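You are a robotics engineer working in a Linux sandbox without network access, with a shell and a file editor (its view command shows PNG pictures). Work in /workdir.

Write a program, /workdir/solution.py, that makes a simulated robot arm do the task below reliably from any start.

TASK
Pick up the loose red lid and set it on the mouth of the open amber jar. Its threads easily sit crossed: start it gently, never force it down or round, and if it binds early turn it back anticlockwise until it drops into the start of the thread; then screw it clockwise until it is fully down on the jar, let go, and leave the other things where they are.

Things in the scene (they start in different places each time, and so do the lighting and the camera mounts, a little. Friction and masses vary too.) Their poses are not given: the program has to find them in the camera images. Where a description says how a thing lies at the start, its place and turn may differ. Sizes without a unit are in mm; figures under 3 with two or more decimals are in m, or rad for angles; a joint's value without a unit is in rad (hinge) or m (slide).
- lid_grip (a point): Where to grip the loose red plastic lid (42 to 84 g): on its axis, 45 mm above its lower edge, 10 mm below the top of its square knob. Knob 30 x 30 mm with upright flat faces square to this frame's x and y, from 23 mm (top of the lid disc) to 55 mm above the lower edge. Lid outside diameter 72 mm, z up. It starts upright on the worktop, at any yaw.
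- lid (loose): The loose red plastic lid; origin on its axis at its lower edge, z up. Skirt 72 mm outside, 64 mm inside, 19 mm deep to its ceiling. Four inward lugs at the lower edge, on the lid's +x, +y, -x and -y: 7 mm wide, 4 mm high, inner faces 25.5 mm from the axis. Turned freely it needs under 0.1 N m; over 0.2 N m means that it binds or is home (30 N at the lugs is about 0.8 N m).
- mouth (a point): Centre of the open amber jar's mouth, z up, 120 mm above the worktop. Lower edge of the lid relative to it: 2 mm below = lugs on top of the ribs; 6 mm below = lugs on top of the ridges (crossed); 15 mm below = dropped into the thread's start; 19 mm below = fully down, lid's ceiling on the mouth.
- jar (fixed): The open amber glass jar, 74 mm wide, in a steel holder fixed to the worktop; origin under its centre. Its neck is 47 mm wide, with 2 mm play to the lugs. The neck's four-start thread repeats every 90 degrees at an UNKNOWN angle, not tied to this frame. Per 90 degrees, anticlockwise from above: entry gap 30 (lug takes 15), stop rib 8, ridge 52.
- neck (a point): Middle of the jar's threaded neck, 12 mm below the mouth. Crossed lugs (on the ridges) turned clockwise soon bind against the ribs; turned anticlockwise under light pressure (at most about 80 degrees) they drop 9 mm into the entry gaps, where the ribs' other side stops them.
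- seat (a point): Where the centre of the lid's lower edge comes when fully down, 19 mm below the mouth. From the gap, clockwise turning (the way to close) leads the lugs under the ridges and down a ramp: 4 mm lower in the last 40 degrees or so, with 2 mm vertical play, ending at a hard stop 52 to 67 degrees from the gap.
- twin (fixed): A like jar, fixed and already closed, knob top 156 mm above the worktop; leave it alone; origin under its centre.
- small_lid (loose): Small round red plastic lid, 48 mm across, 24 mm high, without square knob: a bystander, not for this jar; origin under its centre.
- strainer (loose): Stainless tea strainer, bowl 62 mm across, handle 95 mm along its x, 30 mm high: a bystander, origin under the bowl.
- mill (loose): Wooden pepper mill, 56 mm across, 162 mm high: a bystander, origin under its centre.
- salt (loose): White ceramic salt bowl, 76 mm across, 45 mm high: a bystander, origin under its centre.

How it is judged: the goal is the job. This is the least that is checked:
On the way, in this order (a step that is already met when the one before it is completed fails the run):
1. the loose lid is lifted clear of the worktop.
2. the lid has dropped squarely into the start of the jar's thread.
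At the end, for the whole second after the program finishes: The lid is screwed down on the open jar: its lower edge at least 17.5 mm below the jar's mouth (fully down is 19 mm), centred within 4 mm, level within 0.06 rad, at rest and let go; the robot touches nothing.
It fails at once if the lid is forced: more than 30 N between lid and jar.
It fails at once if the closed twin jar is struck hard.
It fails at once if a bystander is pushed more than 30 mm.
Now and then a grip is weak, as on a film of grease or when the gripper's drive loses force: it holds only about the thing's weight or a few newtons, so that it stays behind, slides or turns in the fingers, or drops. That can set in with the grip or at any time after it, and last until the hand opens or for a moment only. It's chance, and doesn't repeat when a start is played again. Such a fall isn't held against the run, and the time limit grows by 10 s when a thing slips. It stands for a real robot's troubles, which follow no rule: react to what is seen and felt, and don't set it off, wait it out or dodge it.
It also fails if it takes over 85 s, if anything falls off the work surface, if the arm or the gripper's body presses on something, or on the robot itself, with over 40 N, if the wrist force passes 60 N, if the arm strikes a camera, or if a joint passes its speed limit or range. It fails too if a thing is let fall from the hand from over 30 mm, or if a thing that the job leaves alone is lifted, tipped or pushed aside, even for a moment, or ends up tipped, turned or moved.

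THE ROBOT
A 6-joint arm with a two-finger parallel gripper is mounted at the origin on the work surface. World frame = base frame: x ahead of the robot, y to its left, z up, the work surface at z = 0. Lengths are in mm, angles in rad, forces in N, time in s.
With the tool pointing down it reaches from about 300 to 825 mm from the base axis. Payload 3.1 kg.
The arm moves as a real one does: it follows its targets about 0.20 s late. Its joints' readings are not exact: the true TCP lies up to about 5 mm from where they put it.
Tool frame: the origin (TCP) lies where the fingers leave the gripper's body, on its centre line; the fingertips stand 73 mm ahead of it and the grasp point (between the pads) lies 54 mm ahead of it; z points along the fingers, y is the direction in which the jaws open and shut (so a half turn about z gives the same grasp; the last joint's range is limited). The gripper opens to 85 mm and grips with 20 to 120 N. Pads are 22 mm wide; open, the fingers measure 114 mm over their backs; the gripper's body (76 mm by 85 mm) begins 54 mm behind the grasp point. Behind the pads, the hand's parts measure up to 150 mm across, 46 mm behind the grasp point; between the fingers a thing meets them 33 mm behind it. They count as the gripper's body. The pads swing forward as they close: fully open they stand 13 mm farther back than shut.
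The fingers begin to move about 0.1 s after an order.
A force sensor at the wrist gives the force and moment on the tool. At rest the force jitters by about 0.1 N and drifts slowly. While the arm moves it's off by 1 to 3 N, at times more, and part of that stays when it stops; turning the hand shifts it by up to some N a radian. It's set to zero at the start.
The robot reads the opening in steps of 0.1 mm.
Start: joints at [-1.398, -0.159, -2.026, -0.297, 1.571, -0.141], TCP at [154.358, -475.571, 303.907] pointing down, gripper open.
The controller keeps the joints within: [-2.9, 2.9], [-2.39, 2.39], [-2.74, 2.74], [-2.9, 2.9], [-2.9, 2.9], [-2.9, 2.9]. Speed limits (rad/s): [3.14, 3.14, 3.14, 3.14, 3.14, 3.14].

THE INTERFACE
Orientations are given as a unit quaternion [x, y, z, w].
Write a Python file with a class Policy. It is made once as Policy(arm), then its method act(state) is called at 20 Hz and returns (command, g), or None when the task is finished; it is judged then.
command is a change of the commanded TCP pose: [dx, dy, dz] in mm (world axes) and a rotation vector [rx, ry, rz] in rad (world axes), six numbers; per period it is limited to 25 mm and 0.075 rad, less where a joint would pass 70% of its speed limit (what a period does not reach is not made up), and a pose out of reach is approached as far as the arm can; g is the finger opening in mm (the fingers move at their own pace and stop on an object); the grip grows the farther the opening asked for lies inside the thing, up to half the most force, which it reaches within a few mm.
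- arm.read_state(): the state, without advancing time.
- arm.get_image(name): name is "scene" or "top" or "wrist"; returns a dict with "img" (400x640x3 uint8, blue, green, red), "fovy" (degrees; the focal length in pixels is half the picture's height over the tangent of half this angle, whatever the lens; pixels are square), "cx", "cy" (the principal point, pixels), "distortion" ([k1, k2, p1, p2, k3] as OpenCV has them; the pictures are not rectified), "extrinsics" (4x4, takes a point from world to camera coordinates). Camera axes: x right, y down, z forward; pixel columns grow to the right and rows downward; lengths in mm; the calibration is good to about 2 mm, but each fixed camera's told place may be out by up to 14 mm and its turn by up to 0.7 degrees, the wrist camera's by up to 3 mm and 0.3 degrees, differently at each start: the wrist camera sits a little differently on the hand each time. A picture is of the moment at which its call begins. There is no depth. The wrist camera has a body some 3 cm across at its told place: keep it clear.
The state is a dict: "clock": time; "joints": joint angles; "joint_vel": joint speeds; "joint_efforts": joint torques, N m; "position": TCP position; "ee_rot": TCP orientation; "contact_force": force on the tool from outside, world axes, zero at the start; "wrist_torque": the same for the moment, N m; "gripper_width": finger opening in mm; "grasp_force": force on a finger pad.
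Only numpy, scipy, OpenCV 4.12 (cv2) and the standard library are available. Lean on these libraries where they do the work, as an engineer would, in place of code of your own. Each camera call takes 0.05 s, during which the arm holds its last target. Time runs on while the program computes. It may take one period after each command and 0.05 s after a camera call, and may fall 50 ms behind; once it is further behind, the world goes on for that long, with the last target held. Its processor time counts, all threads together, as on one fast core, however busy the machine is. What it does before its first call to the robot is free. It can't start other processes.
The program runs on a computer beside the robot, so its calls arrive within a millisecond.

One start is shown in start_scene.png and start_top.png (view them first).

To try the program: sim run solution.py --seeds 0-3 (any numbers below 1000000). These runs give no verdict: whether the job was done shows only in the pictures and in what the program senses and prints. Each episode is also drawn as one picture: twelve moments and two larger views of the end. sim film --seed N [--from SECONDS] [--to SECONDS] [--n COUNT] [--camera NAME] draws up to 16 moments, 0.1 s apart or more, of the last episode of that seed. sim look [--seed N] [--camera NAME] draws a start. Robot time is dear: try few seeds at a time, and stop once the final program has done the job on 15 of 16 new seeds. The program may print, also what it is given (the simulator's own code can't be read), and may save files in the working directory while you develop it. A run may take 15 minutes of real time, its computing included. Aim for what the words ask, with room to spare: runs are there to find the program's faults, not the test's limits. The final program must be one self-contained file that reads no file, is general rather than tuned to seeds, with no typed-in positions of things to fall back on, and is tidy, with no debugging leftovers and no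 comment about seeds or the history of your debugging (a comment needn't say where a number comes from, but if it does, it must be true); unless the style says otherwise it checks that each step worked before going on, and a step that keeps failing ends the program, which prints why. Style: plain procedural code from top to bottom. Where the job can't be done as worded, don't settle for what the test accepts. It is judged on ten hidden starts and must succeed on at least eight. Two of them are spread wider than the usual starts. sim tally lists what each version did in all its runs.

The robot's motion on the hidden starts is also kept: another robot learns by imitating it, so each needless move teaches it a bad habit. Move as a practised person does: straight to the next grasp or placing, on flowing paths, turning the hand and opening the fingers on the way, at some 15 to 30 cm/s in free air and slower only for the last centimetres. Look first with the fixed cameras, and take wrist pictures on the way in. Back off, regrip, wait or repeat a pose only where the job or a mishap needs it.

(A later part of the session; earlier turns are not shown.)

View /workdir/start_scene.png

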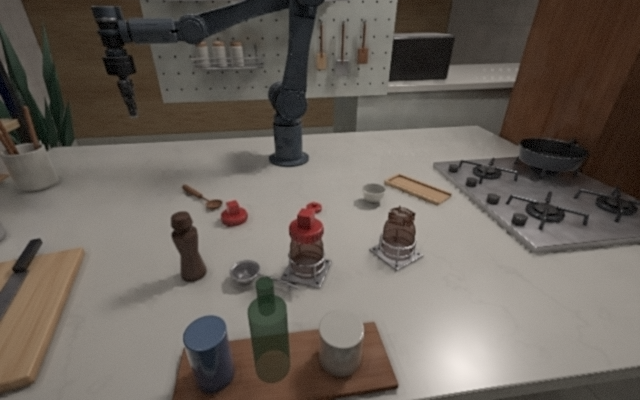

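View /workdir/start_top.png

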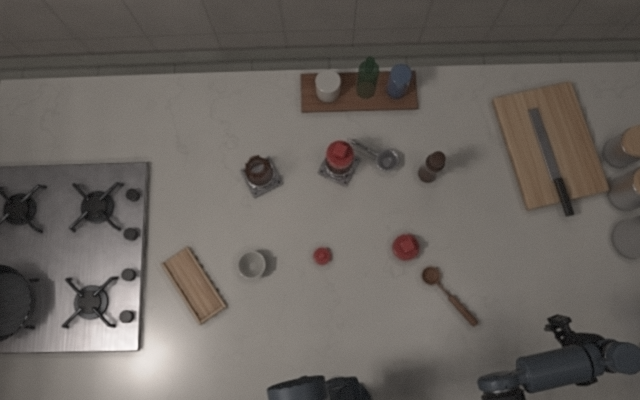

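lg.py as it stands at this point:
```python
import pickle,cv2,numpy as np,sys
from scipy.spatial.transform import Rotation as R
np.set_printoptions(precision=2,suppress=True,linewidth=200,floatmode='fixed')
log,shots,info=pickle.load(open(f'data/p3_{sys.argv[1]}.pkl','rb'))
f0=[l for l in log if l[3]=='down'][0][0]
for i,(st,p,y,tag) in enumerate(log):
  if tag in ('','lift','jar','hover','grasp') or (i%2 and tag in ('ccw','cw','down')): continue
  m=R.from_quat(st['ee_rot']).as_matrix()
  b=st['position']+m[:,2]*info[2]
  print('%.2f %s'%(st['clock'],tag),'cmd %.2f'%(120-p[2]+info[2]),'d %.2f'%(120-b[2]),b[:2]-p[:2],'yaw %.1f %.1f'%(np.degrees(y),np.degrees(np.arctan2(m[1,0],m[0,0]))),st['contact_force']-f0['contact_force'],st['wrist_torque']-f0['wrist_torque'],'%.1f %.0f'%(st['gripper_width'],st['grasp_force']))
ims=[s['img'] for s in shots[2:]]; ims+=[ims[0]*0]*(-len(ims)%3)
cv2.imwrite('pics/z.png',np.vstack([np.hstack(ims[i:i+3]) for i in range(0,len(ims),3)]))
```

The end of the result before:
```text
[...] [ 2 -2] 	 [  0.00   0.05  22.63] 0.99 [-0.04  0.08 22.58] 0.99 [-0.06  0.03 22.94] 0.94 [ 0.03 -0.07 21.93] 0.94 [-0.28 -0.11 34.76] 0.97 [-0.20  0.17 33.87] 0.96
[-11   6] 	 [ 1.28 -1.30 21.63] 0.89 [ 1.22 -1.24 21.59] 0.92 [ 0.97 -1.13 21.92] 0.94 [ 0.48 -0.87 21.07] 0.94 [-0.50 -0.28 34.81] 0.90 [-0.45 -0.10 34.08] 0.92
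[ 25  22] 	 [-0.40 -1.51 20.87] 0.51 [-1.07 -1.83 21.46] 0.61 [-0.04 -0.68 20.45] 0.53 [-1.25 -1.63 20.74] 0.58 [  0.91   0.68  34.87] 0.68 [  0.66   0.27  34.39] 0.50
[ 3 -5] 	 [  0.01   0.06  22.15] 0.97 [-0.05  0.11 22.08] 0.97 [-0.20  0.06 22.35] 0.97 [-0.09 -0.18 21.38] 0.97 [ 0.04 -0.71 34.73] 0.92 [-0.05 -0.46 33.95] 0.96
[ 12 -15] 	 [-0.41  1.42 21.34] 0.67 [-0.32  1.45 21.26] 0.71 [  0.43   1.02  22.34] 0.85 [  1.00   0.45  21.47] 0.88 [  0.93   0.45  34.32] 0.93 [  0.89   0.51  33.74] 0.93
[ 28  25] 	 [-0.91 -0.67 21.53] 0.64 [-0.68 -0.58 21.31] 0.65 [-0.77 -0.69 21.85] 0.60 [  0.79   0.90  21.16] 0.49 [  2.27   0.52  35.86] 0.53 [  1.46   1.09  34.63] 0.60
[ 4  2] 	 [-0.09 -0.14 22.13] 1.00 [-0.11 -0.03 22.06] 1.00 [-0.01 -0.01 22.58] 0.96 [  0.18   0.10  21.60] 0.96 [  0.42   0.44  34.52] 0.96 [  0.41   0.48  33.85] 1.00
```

```bash
cd /workdir; cat > solution.py <<'E'
"""Pick up the loose red lid and screw it on to the open amber jar.

The fixed cameras give rough places, the wrist camera refines them on the way
in, and the thread is found by feel. Every step that moves the arm is a
generator that yields one command per control period; `job` at the bottom
runs the steps in order. Lengths are in mm, angles in rad, forces in N.
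"""
from types import SimpleNamespace

import cv2
import numpy as np
from scipy.spatial.transform import Rotation

cv2.setNumThreads(1)

# The robot.
PERIOD = 0.05
START_POS = np.array([154.358, -475.571, 303.907])
START_YAW = -1.257
OPEN, SHUT = 46.0, 24.0         # finger openings asked for, around the 30 mm knob
HANG = 101.5                    # TCP above the lid's lower edge when gripping
TRAVEL_Z = 255.0                # TCP height at which the fingertips clear everything

# The things. Outlines are (height, radius) pairs; depths are below the mouth.
MOUTH_Z = 120.0
GAP_DEPTH, HOME_DEPTH = 15.0, 19.0
DISC_Z, DISC_RADIUS = 21.0, 34.5    # the visible edge of the lid's top disc
LID_OUTLINE = [(0, 36), (23, 36), (23, 18), (55, 18)]
TWIN_OUTLINE = [(z + MOUTH_Z - HOME_DEPTH, r) for z, r in LID_OUTLINE]
JAR_OUTLINE = [(35, 37), (85, 37), (100, 27), (120, 26)]
MILL_OUTLINE = [(0, 28), (70, 20), (115, 26), (135, 20), (162, 20)]

# Work in contact. The wrist is stiff in turn, so hard stops are only met at CREEP.
SINK_SPEED = 12.0
SEARCH_RATE, SCREW_RATE, CREEP = np.radians([25.0, 35.0, 5.0])
FREE_TURN = np.radians(47.0)    # safely short of the earliest hard stop after the gap
BIND_TORQUE, HOME_TORQUE = 0.22, 0.15
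FORCE_LIMIT = 18.0
QUARTER = np.pi / 2
TRIES = 5


class Failure(Exception):
    """The job can't be finished."""


class Mishap(Exception):
    """The lid has to be found and gripped afresh."""


# ---------------------------------------------------------------- geometry

def unit(angle):
    return np.array([np.cos(angle), np.sin(angle)])


def bearing(vector):
    return np.arctan2(vector[1], vector[0])


def wrap(angle, period=2 * np.pi):
    return (angle + period / 2) % period - period / 2


def turned(xy, angle):
    return xy[0] * unit(angle) + xy[1] * unit(angle + QUARTER)


def distance(a, b):
    return np.linalg.norm(a[:2] - b[:2])


def circle(centre, radius, count=72):
    angles = np.arange(count) * 2 * np.pi / count
    return np.asarray(centre, float) + radius * np.c_[np.cos(angles), np.sin(angles), 0 * angles]


RING = circle((0, 0, 0), 1.0)


def hand_pose(state):
    """Pose of the hand frame: the tool frame turned over, so that its z points up."""
    pose = np.eye(4)
    pose[:3, :3] = Rotation.from_quat(state["ee_rot"]).as_matrix() * [1, -1, -1]
    pose[:3, 3] = state["position"]
    return pose


# ---------------------------------------------------------------- cameras

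def snap(arm, name):
    shot = arm.get_image(name)
    focal = 0.5 * shot["img"].shape[0] / np.tan(np.radians(shot["fovy"]) / 2)
    return SimpleNamespace(
        img=cv2.GaussianBlur(shot["img"], (0, 0), 0.8).astype(np.float32),
        lens=np.array([[focal, 0, shot["cx"]], [0, focal, shot["cy"]], [0, 0, 1]]),
        distortion=np.asarray(shot["distortion"], float),
        pose=np.linalg.inv(shot["extrinsics"]))


def project(shot, points):
    """Pixels of points (of any array shape); the lenses distort by k1 only."""
    local = (points - shot.pose[:3, 3]) @ shot.pose[:3, :3]
    flat = local[..., :2] / np.maximum(local[..., 2:], 1.0)
    spread = np.minimum((flat ** 2).sum(-1, keepdims=True), 4.0)
    return flat * (1 + shot.distortion[0] * spread) * shot.lens[0, 0] + shot.lens[:2, 2]


def on_plane(shot, pixel, z):
    """The xy at height z that is seen at a pixel."""
    flat = cv2.undistortPoints(np.reshape(pixel, (1, 1, 2)).astype(float), shot.lens, shot.distortion)
    ray = shot.pose[:3, :3] @ np.r_[flat.ravel(), 1.0]
    eye = shot.pose[:3, 3]
    return (eye + ray * (z - eye[2]) / ray[2])[:2]


def sample(image, pixels):
    return cv2.remap(image, pixels.astype(np.float32), None, cv2.INTER_LINEAR, borderMode=cv2.BORDER_REPLICATE)


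def balanced(shot, region):
    """Blue, green and red, scaled so that the worktop that fills the region is 1."""
    white = np.median(shot.img[region][::6, ::6].reshape(-1, 3), axis=0)
    return [plane / level for plane, level in zip(cv2.split(shot.img), white)]


def fixed_view(arm, name):
    """A fixed camera's picture, with maps (0 to 1) of how red and how brown it is."""
    shot = snap(arm, name)
    b, g, r = (cv2.log(plane + 0.03) for plane in balanced(shot, np.s_[130:330, 120:520]))
    red = np.clip((r - g - 1.2 * np.maximum(g - b, 0) - 0.15) / 0.15, 0, 1)
    brown = np.clip((r - g - 0.03) / 0.09, 0, 1) * (1 - red) * np.clip(-g / 0.5, 0, 1)
    shot.maps = {"red": red, "brown": brown}
    return shot


def wrist_view(bot):
    """A wrist picture, with maps of its redness and of its amber tint."""
    shot = snap(bot.arm, "wrist")
    shot.pose = shot.pose @ bot.mount_error
    _, g, r = balanced(shot, np.s_[:230])
    shot.red = r - g
    shot.amber = np.clip(shot.red / (g + 0.05), 0, 0.5)
    return shot


# ---------------------------------------------------------------- finding things

def match_outline(shot, colour, xy, outline, slack, hollow=False):
    """Correlation of an upright thing's silhouette with a colour map, and its best shift in pixels."""
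    rings = [project(shot, circle((*xy, z), r, 24)) for z, r in outline]
    corner = np.floor(np.min(rings, axis=(0, 1))).astype(int) - 5
    size = np.ceil(np.max(rings, axis=(0, 1))).astype(int) + 6 - corner
    parts = [(np.r_[lower, upper], 1.0) for lower, upper in zip(rings, rings[1:])]
    if hollow:
        parts.append((project(shot, circle((*xy, outline[-1][0] - 10), 14, 24)), 0.0))
    template = np.zeros(size[::-1], np.float32)
    for pixels, value in parts:
        hull = cv2.convexHull(((pixels - corner) * 16).astype(np.int32))
        cv2.fillConvexPoly(template, hull, value, cv2.LINE_8, 4)
    window = cv2.getRectSubPix(shot.maps[colour], (size + 2 * slack).tolist(), (corner + (size - 1) / 2).tolist())
    if window.max() < 0.3:
        return 0.0, np.zeros(2)
    scores = cv2.matchTemplate(window, cv2.GaussianBlur(template, (0, 0), 1.0), cv2.TM_CCOEFF_NORMED)
    _, score, _, at = cv2.minMaxLoc(scores)
    return score, np.array(at) - slack


def find_roughly(top, side, colour, outline, taken=(), hollow=False, least=0.5):
    """The xy at which both fixed cameras best show the outline, away from things already found."""
    blobs = cv2.GaussianBlur(top.maps[colour], (0, 0), 6)
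    rows, columns = np.nonzero((blobs == cv2.dilate(blobs, np.ones((15, 15)))) & (blobs > 0.1))
    z = (outline[0][0] + outline[-1][0]) / 2
    best, best_score = None, 0.0
    for pixel in np.c_[columns, rows]:
        xy = on_plane(top, pixel, z)
        if xy[0] < 100 or not 250 < np.linalg.norm(xy) < 880 or any(distance(xy, t) < 55 for t in taken):
            continue
        from_above, shift = match_outline(top, colour, xy, outline, 8, hollow)
        if from_above > least:
            xy = on_plane(top, pixel + shift, z)
            score = 1.5 * from_above + match_outline(side, colour, xy, outline, 10)[0]
            if score > best_score:
                best, best_score = xy, score
    return best


def survey(arm):
    """Rough places of the lid, the jar and the tall things, from the fixed cameras."""
    top, side = fixed_view(arm, "top"), fixed_view(arm, "scene")
    twin = find_roughly(top, side, "red", TWIN_OUTLINE, least=0.72)
    if twin is None:
        raise Failure("the closed jar is not to be seen, so the loose lid can't be told from its lid")
    lid = find_roughly(top, side, "red", LID_OUTLINE, [twin], least=0.72)
    jar = find_roughly(top, side, "brown", JAR_OUTLINE, [twin], hollow=True)
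    if lid is None or jar is None:
        raise Failure("the fixed cameras don't show the " + ("loose lid" if lid is None else "open jar"))
    mill = find_roughly(top, side, "brown", MILL_OUTLINE, [twin, jar, lid])
    return SimpleNamespace(lid=np.r_[lid, 0.0], jar=jar, twin=twin, mill=mill, gap_yaw=None)


def tall_things(scene):
    """(xy, radius, height) of all that the hand and the lid must keep clear of."""
    things = [(scene.jar, 37, MOUTH_Z), (scene.twin, 37, 156), (scene.mill, 28, 162)]
    return [thing for thing in things if thing[0] is not None]


def find_ring(shot, image, centre, reach, inside, outside):
    """Where, on the level of `centre`, the image is brighter in one band of radii than in another."""
    half = int((reach + 46) / 2)
    grid = 2.0 * np.dstack(np.meshgrid(*[np.arange(-half, half + 1)] * 2, [0]))
    radii = np.linalg.norm(grid[half - 23:half + 24, half - 23:half + 24], axis=-1)
    bands = [(low <= radii) & (radii <= high) for low, high in (inside, outside)]
    template = (bands[0] / bands[0].sum() - bands[1] / bands[1].sum()).astype(np.float32)
    scores = cv2.matchTemplate(sample(image, project(shot, centre + grid)), template, cv2.TM_CCORR)
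    _, _, _, (column, row) = cv2.minMaxLoc(scores)
    return centre + grid[row + 23, column + 23]


def fit_edges(shot, image, model, guess, spread, reaches, least_fall=0.04):
    """Shift a model until its outline lies where the image falls off along the outline's normals.

    `model` maps a position to points and normals, and `spread` is how far the
    guess may be out. Returns the position and the share of points that agree.
    """
    position = np.array(guess, float)
    prior = 1 / np.square(np.array(spread, float))
    for reach in reaches:
        points, outward = model(position)
        pixels = project(shot, points)
        normals = project(shot, points + outward) - pixels
        normals /= np.linalg.norm(normals, axis=1, keepdims=True)
        steps = np.arange(-reach - 1, reach + 1.01, 0.5)
        profiles = sample(image, pixels[:, None] + steps[:, None] * normals[:, None])
        fall = profiles[:, :-4] - profiles[:, 4:]
        peak = fall[:, 1:-1].argmax(1) + 1
        a, b, c = (fall[np.arange(len(fall)), peak + k] for k in (-1, 0, 1))
        offsets = steps[peak + 2] + 0.25 * np.clip((c - a) / np.maximum(2 * b - a - c, 1e-6), -1, 1)
        seen = (b > least_fall) & (b >= np.maximum(a, c))
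        slopes = np.stack([((project(shot, points + axis) - pixels) * normals).sum(1) for axis in np.eye(3)], 1)
        shift = np.zeros(3)
        for scale in np.geomspace(reach, 0.8, 8):
            weights = seen / (1 + ((offsets - slopes @ shift) / scale) ** 2) ** 2
            shift = np.linalg.solve(slopes.T * weights @ slopes + np.diag(prior),
                                    slopes.T @ (weights * offsets) + prior * (guess - position))
        position += shift
    return position, np.mean(seen & (np.abs(offsets - slopes @ shift) < 1.3))


def calibrate_wrist(bot):
    """Correct the wrist camera's told place by where it sees the edges of the open pads."""
    hand = hand_pose(bot.arm.read_state())
    shot = snap(bot.arm, "wrist")
    shot.pose = np.linalg.inv(hand) @ shot.pose
    half = bot.state["gripper_width"] / 2
    edges = [((x, side * half, -60), (0, side, 0)) for side in (-1, 1) for x in np.linspace(-4, 4, 8)]
    edges += [((9.6, -half - y, -60), (-1, 0, 0)) for y in np.linspace(3, 4.5, 8)]
    points, normals = np.array(edges, float).transpose(1, 0, 2)
    shift, agreement = fit_edges(shot, np.sqrt(shot.img[..., 1]), lambda p: (p + points, normals),
                                 np.zeros(3), (10, 10, 1.5), (12, 3), 0.5)
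    bot.mount_error = np.eye(4)
    if agreement > 0.6 and np.linalg.norm(shift) < 5:
        bot.mount_error[:3, 3] = -shift @ shot.pose[:3, :3]
    bot.mount = shot.pose @ bot.mount_error


def see_lid(shot, guess, reach, height_spread=2.0):
    """Origin of an upright lid within `reach` of the guess, or None."""
    up = np.array([0, 0, DISC_Z])
    centre = find_ring(shot, np.clip(shot.amber - 0.2, 0, 0.15), guess + up, reach, (22, 33), (38, 46))
    centre, agreement = fit_edges(shot, shot.red, lambda p: (p + DISC_RADIUS * RING, RING),
                                  centre, (10, 10, height_spread), (8, 4, 3))
    return centre - up if agreement > 0.55 else None


def see_knob_yaw(shot, lid):
    """The yaw, modulo a quarter turn, at which the knob's top square lies on the strongest edges."""
    normals = circle((0, 0, 0), 1.0, 180)[:, None, None]
    along = np.cross([0, 0, 1], normals)
    points = (lid + [0, 0, 55] + normals * np.arange(12, 17.1, 0.5)[:, None, None]
              + along * np.linspace(-12, 12, 12)[:, None])
    grey = shot.img[..., 1] + shot.img[..., 2]
    profiles = sample(grey, project(shot, points).reshape(180, -1, 2)).reshape(points.shape[:3]).mean(2)
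    scores = np.sqrt(np.abs(profiles[:, 3:] - profiles[:, :-3]).max(1)).reshape(4, -1).sum(0)
    scores += 0.7 * (np.roll(scores, 1) + np.roll(scores, -1))
    return scores.argmax() * 2 * np.pi / 180


def see_jar(shot, guess):
    """Axis of the open jar, seen from nearly above as an amber ring, or None."""
    eye = shot.pose[:3, 3]

    def ring_edges(mouth):
        # The clear opening is what the neck's top and its foot both leave free.
        top, foot = mouth + 22.7 * RING, mouth + 22.7 * RING - [0, 0, 30]
        through = eye + (top - eye) * (eye[2] - foot[0, 2]) / (eye[2] - mouth[2])
        clear = np.linalg.norm((through - mouth)[:, :2], axis=1, keepdims=True) < 22.7
        shoulder = mouth + 33.9 * RING - [0, 0, 40]
        return np.r_[np.where(clear, top, foot), shoulder], np.r_[-RING, RING]

    centre = find_ring(shot, np.minimum(shot.amber, 0.2), np.r_[guess, MOUTH_Z - 25], 30, (22, 30), (0, 18))
    mouth, agreement = fit_edges(shot, shot.amber, ring_edges, np.r_[centre[:2], MOUTH_Z], (10, 10, 2), (6, 4, 3))
    return mouth[:2] if agreement > 0.55 else None


def watch_held_lid(bot, shot):
    """Update where the lid is in the hand if the picture shows that it has slid."""
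    shot = SimpleNamespace(**{**vars(shot), "pose": bot.mount})
    arc = RING[RING[:, 0] > 0.05]
    knob_back = np.array([(-14.0, y, 55.0) for y in np.linspace(-7, 7, 16)])
    points = np.r_[DISC_RADIUS * arc + [0, 0, DISC_Z], knob_back]
    normals = np.r_[arc, np.tile([-1.0, 0, 0], (16, 1))]
    fits = [fit_edges(shot, shot.red, lambda p: (p + points, normals), (0, 0, z), (2, 1, 10), (6, 3))
            for z in (bot.held[2], -HANG + 6, -HANG - 6, -HANG - 13, -HANG - 20)]
    position, agreement = max(fits, key=lambda fit: fit[1])
    if agreement > max(0.5, fits[0][1] + 0.1):
        fits[0] = position, agreement
    position, agreement = fits[0]
    if agreement > 0.5 and np.linalg.norm((position - bot.held)[[0, 2]]) > 2.5:
        bot.held = position * [1, 0, 1]


# ---------------------------------------------------------------- moving

def command(bot, step=(0, 0, 0), turn=0.0):
    """One period's command, kept within the controller's limits and added to the commanded pose."""
    step = np.asarray(step, float) * min(1.0, 24.9 / max(np.linalg.norm(step), 1e-9))
    turn = np.clip(turn, -0.0749, 0.0749)
    bot.pos = bot.pos + step
    bot.yaw += turn
    bot.speed = np.r_[step, turn] / bot.elapsed
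    return np.r_[step, 0, 0, turn], bot.opening


def approach(gap, speed, top_speed, braking, dt):
    """Next speed on a smooth run that ends after `gap`."""
    length = np.linalg.norm(gap)
    wanted = gap / max(length, 1e-9) * min(top_speed, np.sqrt(2 * braking * length), length / dt)
    change = wanted - speed
    return speed + change * min(1.0, 2 * braking * dt / max(np.linalg.norm(change), 1e-9))


def steer(bot, xy, z, yaw, across=280.0, upright=220.0):
    """One period towards a pose; level travel, height and turn each run their own course."""
    dt = bot.elapsed
    level = approach(xy[:2] - bot.pos[:2], bot.speed[:2], across, 450, dt)
    rise = approach(z - bot.pos[2], bot.speed[2], upright, 500, dt)
    spin = approach(yaw - bot.yaw, bot.speed[3], 1.3, 3, dt)
    return command(bot, np.r_[level, rise] * dt, spin * dt)


def move(bot, xy, z, yaw):
    """Go to a pose and wait until the arm is there."""
    goal = np.r_[xy[:2], z]
    deadline = bot.state["clock"] + 6
    while np.linalg.norm(bot.state["position"] - goal) > 6 or abs(yaw - bot.yaw) > 0.01:
        if bot.state["clock"] > deadline:
            raise Failure("the arm can't reach " + str(np.round(goal)))
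        yield steer(bot, xy, z, yaw)


def eye_position(bot):
    return (hand_pose(bot.state) @ bot.mount)[:3, 3]


def hand_yaw(bot):
    return bot.yaw + wrap(bearing(hand_pose(bot.state)[:, 0]) - bot.yaw)


def lid_position(bot):
    return (hand_pose(bot.state) @ np.r_[bot.held, 1])[:3]


def lid_depth(bot):
    return MOUTH_Z - lid_position(bot)[2]


def check_held(bot):
    if bot.state["gripper_width"] < 26.5:
        raise Mishap("the lid has left the fingers")


# ---------------------------------------------------------------- fetching the lid

def placing_yaw(bot, scene):
    """A yaw at which the camera passes over the jar on the way in, with wrist range left for the thread."""
    radial = bearing(scene.jar)
    ahead = wrap(bearing(scene.jar - scene.lid[:2]) - bearing(bot.mount[:2, 3]) - radial)
    return radial + np.clip(ahead, -1.3, 1.05)


def grasp_cost(bot, scene, yaw):
    """How bad a grasp at this yaw is: much turning, little wrist range, or little room for the hand."""
    lid = scene.lid[:2]
    if on_jar(scene):
        return abs(yaw - bot.yaw) + 10 * (not -1.5 < yaw - bearing(lid) < (1.1 if scene.gap_yaw is None else 2.7))
    cost = abs(yaw - (0.25 * bot.rest_yaw + 0.75 * placing_yaw(bot, scene))) + 10 * (abs(yaw - bearing(lid)) > 2.2)
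    parts = [((0, 50), 22, 70), ((0, -50), 22, 70), (bot.mount[:2, 3], 28, 135)]  # place, radius, lowest point
    for xy, radius, height in tall_things(scene):
        for place, size, lowest in parts:
            if height > lowest:
                room = distance(lid + turned(place, yaw), xy) - radius - size
                cost += 0.12 * max(0.0, 25 - room)
    return cost


def on_jar(scene):
    return scene.lid[2] > MOUTH_Z / 2


def reach_for_lid(bot, scene, reach):
    """Fly in over the lid until the wrist camera has a clear view of it; None if it isn't there."""
    yaws = np.arange(-3, 3, 0.15)
    costs = np.convolve([grasp_cost(bot, scene, yaw) for yaw in yaws], np.ones(7), "valid")
    yaw = bot.yaw if distance(bot.pos, scene.lid) < 150 else yaws[3 + costs.argmin()]
    height = max(TRAVEL_Z if distance(bot.pos, scene.lid) > 20 else 0, scene.lid[2] + HANG + 90)
    bot.opening = OPEN
    looks = 0
    deadline = bot.state["clock"] + 8
    while looks < 4 and bot.state["clock"] < deadline:
        high = bot.pos[2] > height - 30
        away = distance(bot.pos, scene.lid)
        yield steer(bot, scene.lid if high else bot.pos, height + 0.1 * away, yaw if high else bot.yaw)
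        ahead, aside, above = (np.linalg.inv(hand_pose(bot.state)) @ np.r_[scene.lid, 1])[:3]
        if -10 < ahead < 110 and abs(aside) < 120 / (1 + looks) and -above > HANG + 75:
            shot = wrist_view(bot)
            lid = see_lid(shot, scene.lid, reach, 8.0 if on_jar(scene) else 2.0)
            if lid is not None:
                return lid, see_knob_yaw(shot, lid)
            looks += 1
            for _ in range(3):
                yield steer(bot, scene.lid, height, yaw)
    return None


def grip_lid(bot, scene, knob_yaw):
    """Come down round the knob, refining its place on the way, and close the fingers."""
    options = wrap(knob_yaw, QUARTER) + QUARTER * np.arange(-2, 3)
    yaw = min(options, key=lambda option: grasp_cost(bot, scene, option))
    height = bot.pos[2]
    while distance(bot.pos, scene.lid) > 60 or abs(yaw - bot.yaw) > 0.45:
        yield steer(bot, scene.lid, min(height, max(TRAVEL_Z, scene.lid[2] + HANG + 60)), yaw)

    refined = on_jar(scene)
    deadline = bot.state["clock"] + 5
    while np.linalg.norm(bot.state["position"] - scene.lid - [0, 0, HANG]) > 3.5:
        if bot.state["clock"] > deadline or (refined and bot.state["contact_force"][2] > 12):
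            raise Mishap("the fingers can't get round the knob")
        left = bot.pos[2] - scene.lid[2] - HANG
        yield steer(bot, scene.lid, scene.lid[2] + HANG + (0 if refined else 45), yaw, upright=50 + 4 * max(left, 0))
        if not refined and bot.state["position"][2] < scene.lid[2] + HANG + 125:
            shot = wrist_view(bot)
            lid = see_lid(shot, scene.lid, 6)
            if lid is not None:
                scene.lid[:2] = lid[:2]
                correction = wrap(see_knob_yaw(shot, lid) - yaw, QUARTER)
                yaw += correction if abs(correction) < 0.25 else 0
            refined = True

    for _ in range(16):
        bot.opening = max(SHUT, bot.opening - 3.5)
        yield steer(bot, scene.lid, scene.lid[2] + HANG, yaw)
        if bot.state["grasp_force"] > 45 and abs(bot.state["gripper_width"] - 29.5) < 1.5:
            bot.held = np.array([0, 0, scene.lid[2] - bot.state["position"][2]])
            return
    raise Mishap("the grip on the knob is not firm")


def fetch_lid(bot, scene, first):
    """Find the lid, wherever it was last, and take it by the knob."""
    sighting = yield from reach_for_lid(bot, scene, 40 if first or on_jar(scene) else 90)
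    if sighting is None and on_jar(scene):
        scene.lid[2] = 0
        sighting = yield from reach_for_lid(bot, scene, 110)
    if sighting is None:
        yield from move(bot, START_POS, START_POS[2], START_YAW)
        scene.lid = survey(bot.arm).lid
        sighting = yield from reach_for_lid(bot, scene, 40)
    if sighting is None:
        raise Failure("the wrist camera finds no upright lid")
    lid, knob_yaw = sighting
    if first:
        # The top camera is out by much the same everywhere.
        for xy, _, _ in tall_things(scene):
            xy += (lid - scene.lid)[:2]
    scene.lid = lid if on_jar(scene) else np.r_[lid[:2], 0.0]
    yield from grip_lid(bot, scene, knob_yaw)


# ---------------------------------------------------------------- carrying it to the jar

def carry_height(scene, route):
    """Height for the lid's lower edge that clears all tall things along the route's corners."""
    path = np.concatenate([np.linspace(a, b, 30) for a, b in zip(route, route[1:])])
    near = [height for xy, radius, height in tall_things(scene)
            if np.linalg.norm(path - xy, axis=1).min() < radius + 36 + 20]
    return max(near) + 28


def carry_lid(bot, scene):
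    """Lift the lid and take it over the jar, which is measured as the camera passes above it."""
    start = bot.pos[:2].copy()
    yaw = placing_yaw(bot, scene)
    lookout = scene.jar - turned(bot.mount[:2, 3], yaw)
    z = carry_height(scene, [start, lookout, scene.jar]) + HANG
    leave_at = max([35] + [height + 10 - 0.7 * max(0.0, distance(start, xy) - radius - 60)
                           for xy, radius, height in tall_things(scene)])
    while bot.pos[2] < min(leave_at + HANG, z - 15):
        check_held(bot)
        yield steer(bot, start, z, bot.yaw)
    while distance(bot.pos, lookout) > 25 or abs(yaw - bot.yaw) > 0.1:
        check_held(bot)
        yield steer(bot, lookout, z, yaw)

    sightings = []
    nearest = np.inf
    deadline = bot.state["clock"] + 3
    while len(sightings) < 2 and bot.state["clock"] < deadline:
        check_held(bot)
        yield steer(bot, scene.jar, z, yaw, across=140)
        off = distance(eye_position(bot), scene.jar)
        if off > max(nearest + 8, 20):
            break
        nearest = min(nearest, off)
        if off < 14 or nearest < off:
            shot = wrist_view(bot)
            jar = see_jar(shot, scene.jar)
            if jar is not None:
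                sightings.append((jar, distance(shot.pose[:3, 3], jar)))

    for _ in range(3):
        if sightings:
            places, offsets = zip(*sightings)
            scene.jar = np.average(places, axis=0, weights=1 / (np.square(offsets) + 60))
            if min(offsets) < 22:
                watch_held_lid(bot, shot)
                return
        yield from move(bot, scene.jar - turned(bot.mount[:2, 3], yaw), z, yaw)
        check_held(bot)
        shot = wrist_view(bot)
        jar = see_jar(shot, scene.jar)
        sightings = [] if jar is None else [(jar, distance(shot.pose[:3, 3], jar))]
    raise Failure("the wrist camera can't make out the jar's mouth")


def lower_to_mouth(bot, scene):
    """Bring the lid down on the jar's axis to just above the mouth, slowing to the sinking speed."""
    yaw = placing_yaw(bot, scene)
    readings = []
    watched = False
    deadline = bot.state["clock"] + 6
    while lid_depth(bot) < -3 or len(readings) < 4:
        check_held(bot)
        readings.append(wrench(bot))
        if bot.state["clock"] > deadline:
            raise Failure("the lid doesn't come down to the mouth")
        if len(readings) > 4 and readings[-1][2] - np.median(readings, axis=0)[2] > 5:
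            readings = readings[:-3]
            break
        xy = scene.jar - turned(bot.held, yaw)
        above = bot.pos[2] + bot.held[2] - MOUTH_Z
        off = distance(bot.pos, xy)
        floor = MOUTH_Z - bot.held[2] + (0.5 * off + 8 if off > 1 else -GAP_DEPTH)
        yield steer(bot, xy, min(floor, bot.pos[2]), yaw, 140, SINK_SPEED + 5 * max(0.0, above - 4))
        if not watched and lid_depth(bot) > -22:
            watch_held_lid(bot, wrist_view(bot))
            watched = True
    tare(bot, readings[-6:])


# ---------------------------------------------------------------- the thread

def wrench(bot):
    return np.r_[bot.state["contact_force"], bot.state["wrist_torque"][2]]


def tare(bot, readings):
    """Zero the sensor. Its sideways offset turns with the hand, and was nil at the start."""
    bot.zero = np.median(readings, axis=0)
    bot.zero_turn = np.exp(1j * hand_yaw(bot))
    swing = bot.zero_turn - np.exp(1j * START_YAW)
    bot.turning_offset = complex(*bot.zero[:2]) * swing.conjugate() / (abs(swing) ** 2 + 0.05)


def feel(bot):
    """Sideways force, upward force and anticlockwise torque of the jar on the lid."""
    check_held(bot)
    if bot.state["gripper_width"] > 31.5 or bot.state["grasp_force"] < 20:
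        bot.weak_for += 1
    else:
        bot.weak_for = 0
    reading = wrench(bot) - bot.zero
    offset = bot.turning_offset * (np.exp(1j * hand_yaw(bot)) - bot.zero_turn)
    side = reading[:2] - [offset.real, offset.imag]
    if np.linalg.norm(np.r_[side, reading[2]]) > FORCE_LIMIT:
        raise Mishap("the lid is jammed")
    return side, reading[2], reading[3]


def comply(bot, side, down=0.0, turn=0.0):
    """One period of turning about the lid's axis and sinking, giving way to sideways force."""
    size = np.linalg.norm(side)
    give = side / max(size, 1e-9) * min(0.5 * max(0.0, size - 2.0), 3.0) * PERIOD
    swing = turned(bot.held, bot.yaw) - turned(bot.held, bot.yaw + turn)
    return command(bot, np.r_[give + swing, -down], turn)


def stop_turning(bot, back):
    """Cancel the turn that the arm has still to make, and end `back` short of where the hand is now."""
    goal = hand_yaw(bot) + back
    yield command(bot, turn=np.sign(goal - bot.yaw))
    yield command(bot, turn=goal - bot.yaw)


def sink(bot):
    """Lower the lid until it rests lightly on the jar."""
    while True:
        side, up, _ = feel(bot)
        if up > 2.0 + 0.3 * np.linalg.norm(side):
            break
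        if lid_depth(bot) > HOME_DEPTH + 22:
            raise Mishap("the lid meets no jar")
        yield comply(bot, side, down=SINK_SPEED * PERIOD)
    yield command(bot, (0, 0, 2.2))     # the part of the descent that the arm has not made yet
    watch_held_lid(bot, wrist_view(bot))
    yield command(bot)
    if bot.weak_for > 2:
        raise Mishap("the grip has gone weak")


def turn_back(bot, rate, last_yaw):
    """Turn anticlockwise under light pressure until the lugs lose their support or meet the ribs."""
    pressure = 0.0
    while bot.yaw < last_yaw:
        side, up, torque = feel(bot)
        pressure = max(up, 0.98 * pressure)
        if torque < -HOME_TORQUE:
            yield from stop_turning(bot, np.radians(-3))
            return
        if up < max(1.5, 0.3 * pressure):
            yield from stop_turning(bot, np.radians(2) * (hand_yaw(bot) < bot.yaw - np.radians(2)))
            return
        if bot.weak_for > 2:
            raise Mishap("the grip has gone weak")
        yield comply(bot, side, down=-0.03 * max(0.0, up - 11), turn=rate * PERIOD)


def find_thread(bot):
    """Set the lid down and, if it sits crossed, turn it back until it drops into the thread's start."""
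    last_yaw = bot.yaw + np.radians(100)
    for _ in range(12):
        yield from sink(bot)
        if lid_depth(bot) > GAP_DEPTH - 2:
            return True
        if bot.yaw >= last_yaw:
            break
        # Deeper than the ridges, the ribs may be close ahead.
        yield from turn_back(bot, SEARCH_RATE if lid_depth(bot) < 9.5 else CREEP, last_yaw)
    return False


def screw_down(bot, gap_yaw):
    """Turn clockwise, following the ramp, up to the hard stop; True if the lid is then fully down."""
    while gap_yaw - bot.yaw < np.radians(80):
        side, up, torque = feel(bot)
        if torque > (HOME_TORQUE if lid_depth(bot) > HOME_DEPTH - 1 else BIND_TORQUE):
            yield from stop_turning(bot, np.radians(0.3))
            watch_held_lid(bot, wrist_view(bot))
            return lid_depth(bot) > HOME_DEPTH - 2.5 and gap_yaw - bot.yaw > np.radians(42)
        if bot.weak_for > 2:
            raise Mishap("the grip has gone weak")
        rate = np.clip(4 * (FREE_TURN - (gap_yaw - bot.yaw)) + CREEP, CREEP, SCREW_RATE)
        down = 1.5 * max(0.0, 3.0 - up) - 0.6 * max(0.0, up - 11)
        yield comply(bot, side, down=min(down, 6.0) * PERIOD, turn=-rate * PERIOD)
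    raise Mishap("the knob turns in the fingers")


def close_jar(bot, scene):
    """From the lid held on or just over the neck to the lid screwed home."""
    for _ in range(3):
        if not (yield from find_thread(bot)):
            return False
        if scene.gap_yaw is None or lid_depth(bot) < GAP_DEPTH - 2:
            scene.gap_yaw = bot.yaw
        gap_yaw = bot.yaw + (scene.gap_yaw - bot.yaw + 0.2) % QUARTER - 0.2
        if (yield from screw_down(bot, gap_yaw)):
            return True
        print("the lid binds early: turning it back")
        while bot.yaw < gap_yaw:
            side, up, torque = feel(bot)
            if torque < -BIND_TORQUE:
                yield from stop_turning(bot, np.radians(-2))
                break
            rate = np.clip(3 * (gap_yaw - bot.yaw), CREEP, SEARCH_RATE)
            yield comply(bot, side, down=-min(max(0.0, up - 5), 6.0) * PERIOD, turn=rate * PERIOD)
    raise Failure("the lid keeps binding before it is down")


def let_go(bot):
    """Open the fingers and wait until they are off the knob."""
    bot.opening = OPEN
    for _ in range(12):
        yield steer(bot, bot.pos, bot.pos[2], bot.yaw)
        if bot.state["gripper_width"] > OPEN - 8:
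            return


def leave_lid(bot, scene):
    """Let go, draw the fingers up off the knob, and tell whether the lid is seen fully down."""
    yield from let_go(bot)
    yield from move(bot, bot.pos, MOUTH_Z - HOME_DEPTH + HANG + 65, bot.yaw)
    lid = see_lid(wrist_view(bot), np.r_[scene.jar, MOUTH_Z - HOME_DEPTH], 6, 8.0)
    return lid is not None and distance(lid, scene.jar) < 4 and lid[2] < MOUTH_Z - HOME_DEPTH + 5


# ---------------------------------------------------------------- the job

def job(bot):
    scene = survey(bot.arm)
    calibrate_wrist(bot)
    for attempt in range(TRIES):
        bot.held = None
        bot.weak_for = 0
        try:
            yield from fetch_lid(bot, scene, first=attempt == 0)
            if on_jar(scene) and distance(scene.lid, scene.jar) < 4:
                tare(bot, [bot.free_wrench])
            else:
                yield from carry_lid(bot, scene)
                yield from lower_to_mouth(bot, scene)
            if not (yield from close_jar(bot, scene)):
                raise Mishap("the lid doesn't drop into the thread")
            if (yield from leave_lid(bot, scene)):
                print("done: the lid is screwed down")
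                return
            raise Mishap("the lid is not seen fully down")
        except Mishap as mishap:
            print("trying again:", mishap)
            yield from let_go(bot)
    raise Failure("the lid is still not on after %d tries" % TRIES)


class Policy:
    def __init__(self, arm):
        self.bot = SimpleNamespace(arm=arm, state=None, elapsed=PERIOD, pos=START_POS.copy(), yaw=START_YAW,
                                   rest_yaw=START_YAW, speed=np.zeros(4), opening=85.0)
        self.steps = job(self.bot)

    def act(self, state):
        if self.bot.state is not None:
            self.bot.elapsed = np.clip(state["clock"] - self.bot.state["clock"], PERIOD, 1.7 * PERIOD)
        self.bot.state = state
        try:
            return next(self.steps, None)
        except Failure as failure:
            print("giving up:", failure)
            return None
E
cat > off.py <<'E'
import pickle,time,numpy as np,solution as S
from types import SimpleNamespace as NS
np.set_printoptions(precision=2,suppress=True,linewidth=200)
class Arm:
  def __init__(s,d): s.d=d
  def get_image(s,n): return s.d[n]
  def read_state(s): return s.d['st']
def mk(d):
  b=NS(arm=Arm(d),state=d['st']);S.calibrate_wrist(b);return b
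if __name__=='__main__':
  fe=S.fit_edges
  def f(*a,**k):
    r=fe(*a,**k);R.append(r);return r
  S.fit_edges=f;C=[]
  for k in range(16):
    R=[];d=pickle.load(open(f'data/start{k}.pkl','rb'));t=time.process_time()
    sc=S.survey(Arm(d));b=mk(d);C.append(R[0][0]);print(k,sc.lid,sc.jar,sc.twin,sc.mill,R[0],'%.3f'%(time.process_time()-t))
  print(np.mean(C,0))
  for k in range(3):
    log,shots,info=pickle.load(open(f'data/p3_{k}.pkl','rb'))
    b=mk({'wrist':shots[0],'st':shots[0]['st']})
    print(k,info[2])
    for s in shots[3:-2]:
      b.arm=Arm({'wrist':s});R=[];b.held=np.array([0,0,-info[2]]);t=time.process_time()
      S.watch_held_lid(b,S.wrist_view(b));print(s['tag'],R[0],[round(float(r[1]),2) for r in R],b.held,'%.3f'%(time.process_time()-t))
E
python3 off.py
```

```text
0 [ 521.13 -188.76    0.  ] [565.74 210.78] [577.37  41.33] [ 672.17 -302.14] (array([-1.4 , -0.34,  0.63]), np.float64(1.0)) 0.179
1 [ 511.9  -196.24    0.  ] [582.33  97.66] [602.69 354.09] [ 631.82 -240.03] (array([-0.92,  2.58,  0.19]), np.float64(1.0)) 0.568
2 [ 509.64 -234.17    0.  ] [552.53 295.11] [585.39 111.2 ] [ 652.58 -237.45] (array([-2.38,  0.17, -0.4 ]), np.float64(1.0)) 0.174
3 [ 430.8 -162.     0. ] [472.99  64.69] [469.84 259.98] [ 633.51 -267.18] (array([0.3 , 0.51, 1.06]), np.float64(1.0)) 0.164
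4 [ 558.68 -213.34    0.  ] [603.42 182.  ] [563.2  -36.06] [ 676.39 -277.1 ] (array([ 0.91,  0.33, -2.73]), np.float64(1.0)) 0.184
5 [532.84 -87.09   0.  ] [518.84 277.43] [564.19  86.24] [ 621.88 -291.69] (array([-0.97, -1.47,  0.04]), np.float64(0.6666666666666666)) 0.214
6 [ 573.16 -291.44    0.  ] [579.27 -22.37] [655.32 225.26] [ 673.1  -314.13] (array([ 2.12, -0.15, -1.11]), np.float64(1.0)) 0.193
7 [ 416.57 -152.31    0.  ] [463.76  30.22] [491.5  258.27] [ 664.92 -254.11] (array([0.05, 1.39, 0.73]), np.float64(1.0)) 0.168
8 [ 516.57 -165.52    0.  ] [471.5  221.12] [521.35 -45.81] [ 660.79 -306.79] (array([-0.82,  1.39,  0.62]), np.float64(1.0)) 0.171
9 [ 410.05 -152.74    0.  ] [547.72  -0.05] [563.51 172.33] [ 633.54 -243.52] (array([ 0.05, -0.72,  0.33]), np.float64(1.0)) 0.166
10 [ 428.4  -285.95    0.  ] [654.15 272.44] [609.15  64.36] [ 662.54 -269.82] (array([-6.21,  2.46, -0.51]), np.float64(0.6666666666666666)) 0.141
11 [ 537.32 -136.88    0.  ] [613.65   2.12] [605.34 273.02] [ 674.09 -290.74] (array([0.96, 0.78, 1.65]), np.float64(1.0)) 0.182
12 [ 389.42 -110.97    0.  ] [518.99 312.96] [518.48 122.45] [ 591.38 -301.49] (array([-2.5 , -0.28, -0.58]), np.float64(1.0)) 0.123
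13 [ 524.26 -166.92    0.  ] [547.26 -53.25] [627.56 169.52] [ 657.57 -279.37] (array([-0.15, -1.04,  0.93]), np.float64(1.0)) 0.110
14 [ 434.4  -181.81    0.  ] [519.31 -58.6 ] [537.48 138.47] [ 679.18 -241.32] (array([-1.18, -0.24, -0.17]), np.float64(1.0)) 0.153
15 [ 461.38 -230.11    0.  ] [561.02 241.15] [549.08 -25.28] [ 682.11 -268.73] (array([0.52, 3.13, 1.3 ]), np.float64(1.0)) 0.164
[-0.73  0.53  0.12]
0 102.14246189983537
grasp (array([   0.72,   -0.01, -100.89]), np.float64(0.5686274509803921)) [0.57, 0.55, 0.76, 0.53, 0.43] [  -0.41   -0.   -107.43] 0.025
grasp (array([   0.66,    1.28, -101.68]), np.float64(0.5294117647058824)) [0.53, 0.55, 0.65, 0.31, 0.41] [  -0.34   -0.   -107.07] 0.024
lift (array([   0.93,    1.27, -101.36]), np.float64(0.5882352941176471)) [0.59, 0.57, 0.69, 0.37, 0.73] [   0.05   -0.   -106.57] 0.025
jar (array([   0.28,    0.01, -106.29]), np.float64(0.6470588235294118)) [0.65, 0.53, 0.67, 0.37, 0.43] [   0.28    0.   -106.29] 0.023
jar (array([   1.38,    1.43, -100.11]), np.float64(0.6078431372549019)) [0.61, 0.57, 0.49, 0.37, 0.41] [   0.      0.   -102.14] 0.023
jar (array([  1.47,   1.47, -99.73]), np.float64(0.5098039215686274)) [0.51, 0.53, 0.61, 0.35, 0.39] [  1.47   0.   -99.73] 0.024
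jar (array([  1.31,   1.41, -99.79]), np.float64(0.5294117647058824)) [0.53, 0.51, 0.67, 0.41, 0.33] [   0.24   -0.   -106.39] 0.025
jar (array([   1.28,    1.39, -100.17]), np.float64(0.5490196078431373)) [0.55, 0.51, 0.63, 0.33, 0.35] [   0.      0.   -102.14] 0.026
hover (array([   1.11,    1.19, -101.23]), np.float64(0.5490196078431373)) [0.55, 0.55, 0.71, 0.41, 0.57] [   0.43    0.   -106.12] 0.026
hold (array([   1.21,    1.43, -101.1 ]), np.float64(0.5686274509803921)) [0.57, 0.61, 0.67, 0.37, 0.59] [   0.      0.   -102.14] 0.025
stop (array([   1.27,    0.33, -104.88]), np.float64(0.6470588235294118)) [0.65, 0.65, 0.69, 0.35, 0.43] [   1.27    0.   -104.88] 0.024
end (array([   1.44,    1.3 , -100.99]), np.float64(0.5294117647058824)) [0.53, 0.59, 0.67, 0.35, 0.57] [   0.69   -0.   -105.89] 0.023
1 102.07173759999361
grasp (array([  -1.23,   -0.35, -106.3 ]), np.float64(0.6862745098039216)) [0.69, 0.47, 0.69, 0.49, 0.47] [  -1.23   -0.   -106.3 ] 0.014
grasp (array([  -1.26,    0.11, -106.14]), np.float64(0.7254901960784313)) [0.73, 0.55, 0.65, 0.45, 0.39] [  -1.26    0.   -106.14] 0.015
lift (array([  -1.12,   -0.2 , -105.83]), np.float64(0.7058823529411765)) [0.71, 0.47, 0.71, 0.41, 0.41] [  -1.12   -0.   -105.83] 0.015
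jar (array([  -1.43,   -0.6 , -106.36]), np.float64(0.6666666666666666)) [0.67, 0.53, 0.67, 0.39, 0.37] [  -1.43   -0.   -106.36] 0.014
jar (array([  -1.43,   -0.47, -106.36]), np.float64(0.7058823529411765)) [0.71, 0.47, 0.73, 0.31, 0.25] [  -1.43   -0.   -106.36] 0.015
jar (array([  -1.3 ,   -0.52, -106.15]), np.float64(0.6666666666666666)) [0.67, 0.61, 0.67, 0.43, 0.41] [  -1.3    -0.   -106.15] 0.016
hover (array([  -1.11,   -0.38, -105.79]), np.float64(0.7058823529411765)) [0.71, 0.53, 0.69, 0.22, 0.31] [  -1.11   -0.   -105.79] 0.015
sink (array([  -0.23,    0.76, -104.67]), np.float64(0.6274509803921569)) [0.63, 0.49, 0.59, 0.41, 0.37] [  -0.23    0.   -104.67] 0.014
end (array([  -1.  ,   -0.1 , -105.65]), np.float64(0.7058823529411765)) [0.71, 0.51, 0.75, 0.24, 0.31] [  -1.     -0.   -105.65] 0.017
2 102.03288077567596
grasp (array([  -0.45,    0.69, -105.23]), np.float64(0.6470588235294118)) [0.65, 0.47, 0.63, 0.45, 0.41] [  -0.45    0.   -105.23] 0.031
grasp (array([  -0.5 ,    0.7 , -105.13]), np.float64(0.5686274509803921)) [0.57, 0.43, 0.59, 0.49, 0.49] [  -0.5     0.   -105.13] 0.022
lift (array([  -0.38,    0.71, -104.89]), np.float64(0.5882352941176471)) [0.59, 0.49, 0.57, 0.43, 0.43] [  -0.38    0.   -104.89] 0.024
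jar (array([   1.36,    0.82, -102.46]), np.float64(0.47058823529411764)) [0.47, 0.53, 0.45, 0.51, 0.55] [   0.      0.   -102.03] 0.023
jar (array([   1.44,    1.15, -102.38]), np.float64(0.5098039215686274)) [0.51, 0.49, 0.49, 0.41, 0.39] [   0.      0.   -102.03] 0.022
jar (array([   1.45,    0.81, -102.52]), np.float64(0.39215686274509803)) [0.39, 0.33, 0.39, 0.57, 0.47] [   2.11    0.   -110.47] 0.023
hover (array([   0.76,    0.99, -103.53]), np.float64(0.5686274509803921)) [0.57, 0.33, 0.61, 0.49, 0.37] [   0.      0.   -102.03] 0.034
sink (array([  -0.21,    0.08, -104.75]), np.float64(0.6862745098039216)) [0.69, 0.71, 0.69, 0.49, 0.41] [  -0.21    0.   -104.75] 0.035
end (array([   0.5 ,    0.9 , -103.83]), np.float64(0.5490196078431373)) [0.55, 0.59, 0.53, 0.37, 0.33] [   0.      0.   -102.03] 0.030
```

```bash
cd /workdir; python3 - <<'E'
s=open('solution.py').read()
a=s.index("def watch_held_lid");b=s.index("# ---------------------------------------------------------------- moving")
s=s[:a]+'''def see_knob_level(bot, shot):
    """Height of the held lid in the hand frame, from the knob's far top edge between the fingers, or None."""
    in_hand = SimpleNamespace(**{**vars(shot), "pose": bot.mount})
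    edge = np.array([(-15.0, y, 55.0) for y in np.linspace(-9, 9, 19)])
    outward = np.tile([-1.0, 0, 0], (len(edge), 1))
    position, agreement = fit_edges(in_hand, np.minimum(shot.amber, 0.3), lambda p: (p + edge, outward),
                                    (0, 0, -HANG - 7), (0.01, 0.01, 30), (26, 8, 3))
    return position[2] if agreement > 0.8 else None


def lid_has_slid(bot, shot):
    """Whether the lid has slid up or down in the fingers since it was last seen; notes its new place."""
    level = see_knob_level(bot, shot)
    if level is None:
        return False
    if bot.knob_level is None:
        bot.knob_level = level
    slide = level - bot.knob_level
    if abs(slide) < 2.5:
        return False
    bot.knob_level = level
    bot.hang -= slide
    return True


'''+s[b:]
open('solution.py','w').write(s)
s=open('off.py').read()
s=s.replace("S.watch_held_lid(b,S.wrist_view(b));print(s['tag'],R[0],[round(float(r[1]),2) for r in R],b.held,","S.see_knob_level(b,S.wrist_view(b));print(s['tag'],R[0],")
open('off.py','w').write(s)
import pickle,cv2,numpy as np
ims=[pickle.load(open(f'data/start{k}.pkl','rb'))['wrist']['img'][225:325,200:540] for k in (5,10,4)]
cv2.imwrite('pics/z.png',cv2.resize(np.vstack(ims),None,fx=4,fy=4,interpolation=cv2.INTER_CUBIC))
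E
python3 off.py | tail -n +17
```

View /workdir/pics/z.png

```text
[-0.73  0.53  0.12]
0 102.14246189983537
grasp (array([  -0.  ,    0.  , -107.77]), np.float64(1.0)) 0.024
grasp (array([  -0. ,    0. , -107.5]), np.float64(0.7894736842105263)) 0.026
lift (array([  -0.  ,    0.  , -107.53]), np.float64(0.7368421052631579)) 0.023
jar (array([  -0.  ,    0.  , -107.74]), np.float64(0.5789473684210527)) 0.026
jar (array([  -0.  ,    0.  , -107.87]), np.float64(0.3157894736842105)) 0.025
jar (array([   0. ,   -0. , -107.9]), np.float64(0.6842105263157895)) 0.028
jar (array([  -0.  ,    0.  , -107.84]), np.float64(0.7368421052631579)) 0.025
jar (array([  -0.  ,    0.  , -107.82]), np.float64(0.5789473684210527)) 0.026
hover (array([  -0.  ,    0.  , -107.74]), np.float64(0.7368421052631579)) 0.024
hold (array([  -0.  ,    0.  , -107.63]), np.float64(0.7894736842105263)) 0.024
stop (array([  -0.  ,    0.  , -107.02]), np.float64(0.7368421052631579)) 0.027
end (array([  -0.  ,    0.  , -108.29]), np.float64(0.7368421052631579)) 0.023
1 102.07173759999361
grasp (array([   0.  ,   -0.  , -105.51]), np.float64(1.0)) 0.011
grasp (array([   0.  ,   -0.  , -105.24]), np.float64(0.8421052631578947)) 0.011
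lift (array([   0.  ,   -0.  , -105.07]), np.float64(0.7894736842105263)) 0.012
jar (array([   0.  ,   -0.  , -105.11]), np.float64(0.9473684210526315)) 0.013
jar (array([   0.  ,   -0.  , -105.18]), np.float64(0.8421052631578947)) 0.013
jar (array([   0.  ,   -0.  , -105.09]), np.float64(0.7894736842105263)) 0.010
hover (array([   0.  ,   -0.  , -105.08]), np.float64(0.8947368421052632)) 0.011
sink (array([   0.  ,   -0.  , -105.62]), np.float64(0.8421052631578947)) 0.011
end (array([   0.  ,   -0.  , -105.08]), np.float64(0.8421052631578947)) 0.012
2 102.03288077567596
grasp (array([   0.  ,   -0.  , -106.02]), np.float64(1.0)) 0.025
grasp (array([  -0.  ,    0.  , -105.95]), np.float64(0.7368421052631579)) 0.019
lift (array([  -0.  ,    0.  , -105.83]), np.float64(0.7368421052631579)) 0.022
jar (array([  -0.  ,    0.  , -105.84]), np.float64(0.6842105263157895)) 0.023
jar (array([  -0. ,    0. , -105.9]), np.float64(0.47368421052631576)) 0.024
jar (array([  -0.  ,    0.  , -106.28]), np.float64(0.3157894736842105)) 0.024
hover (array([  -0.  ,    0.  , -106.01]), np.float64(0.7368421052631579)) 0.027
sink (array([   0.  ,   -0.  , -105.26]), np.float64(0.7368421052631579)) 0.024
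end (array([   0. ,   -0. , -106.2]), np.float64(0.7368421052631579)) 0.025
```

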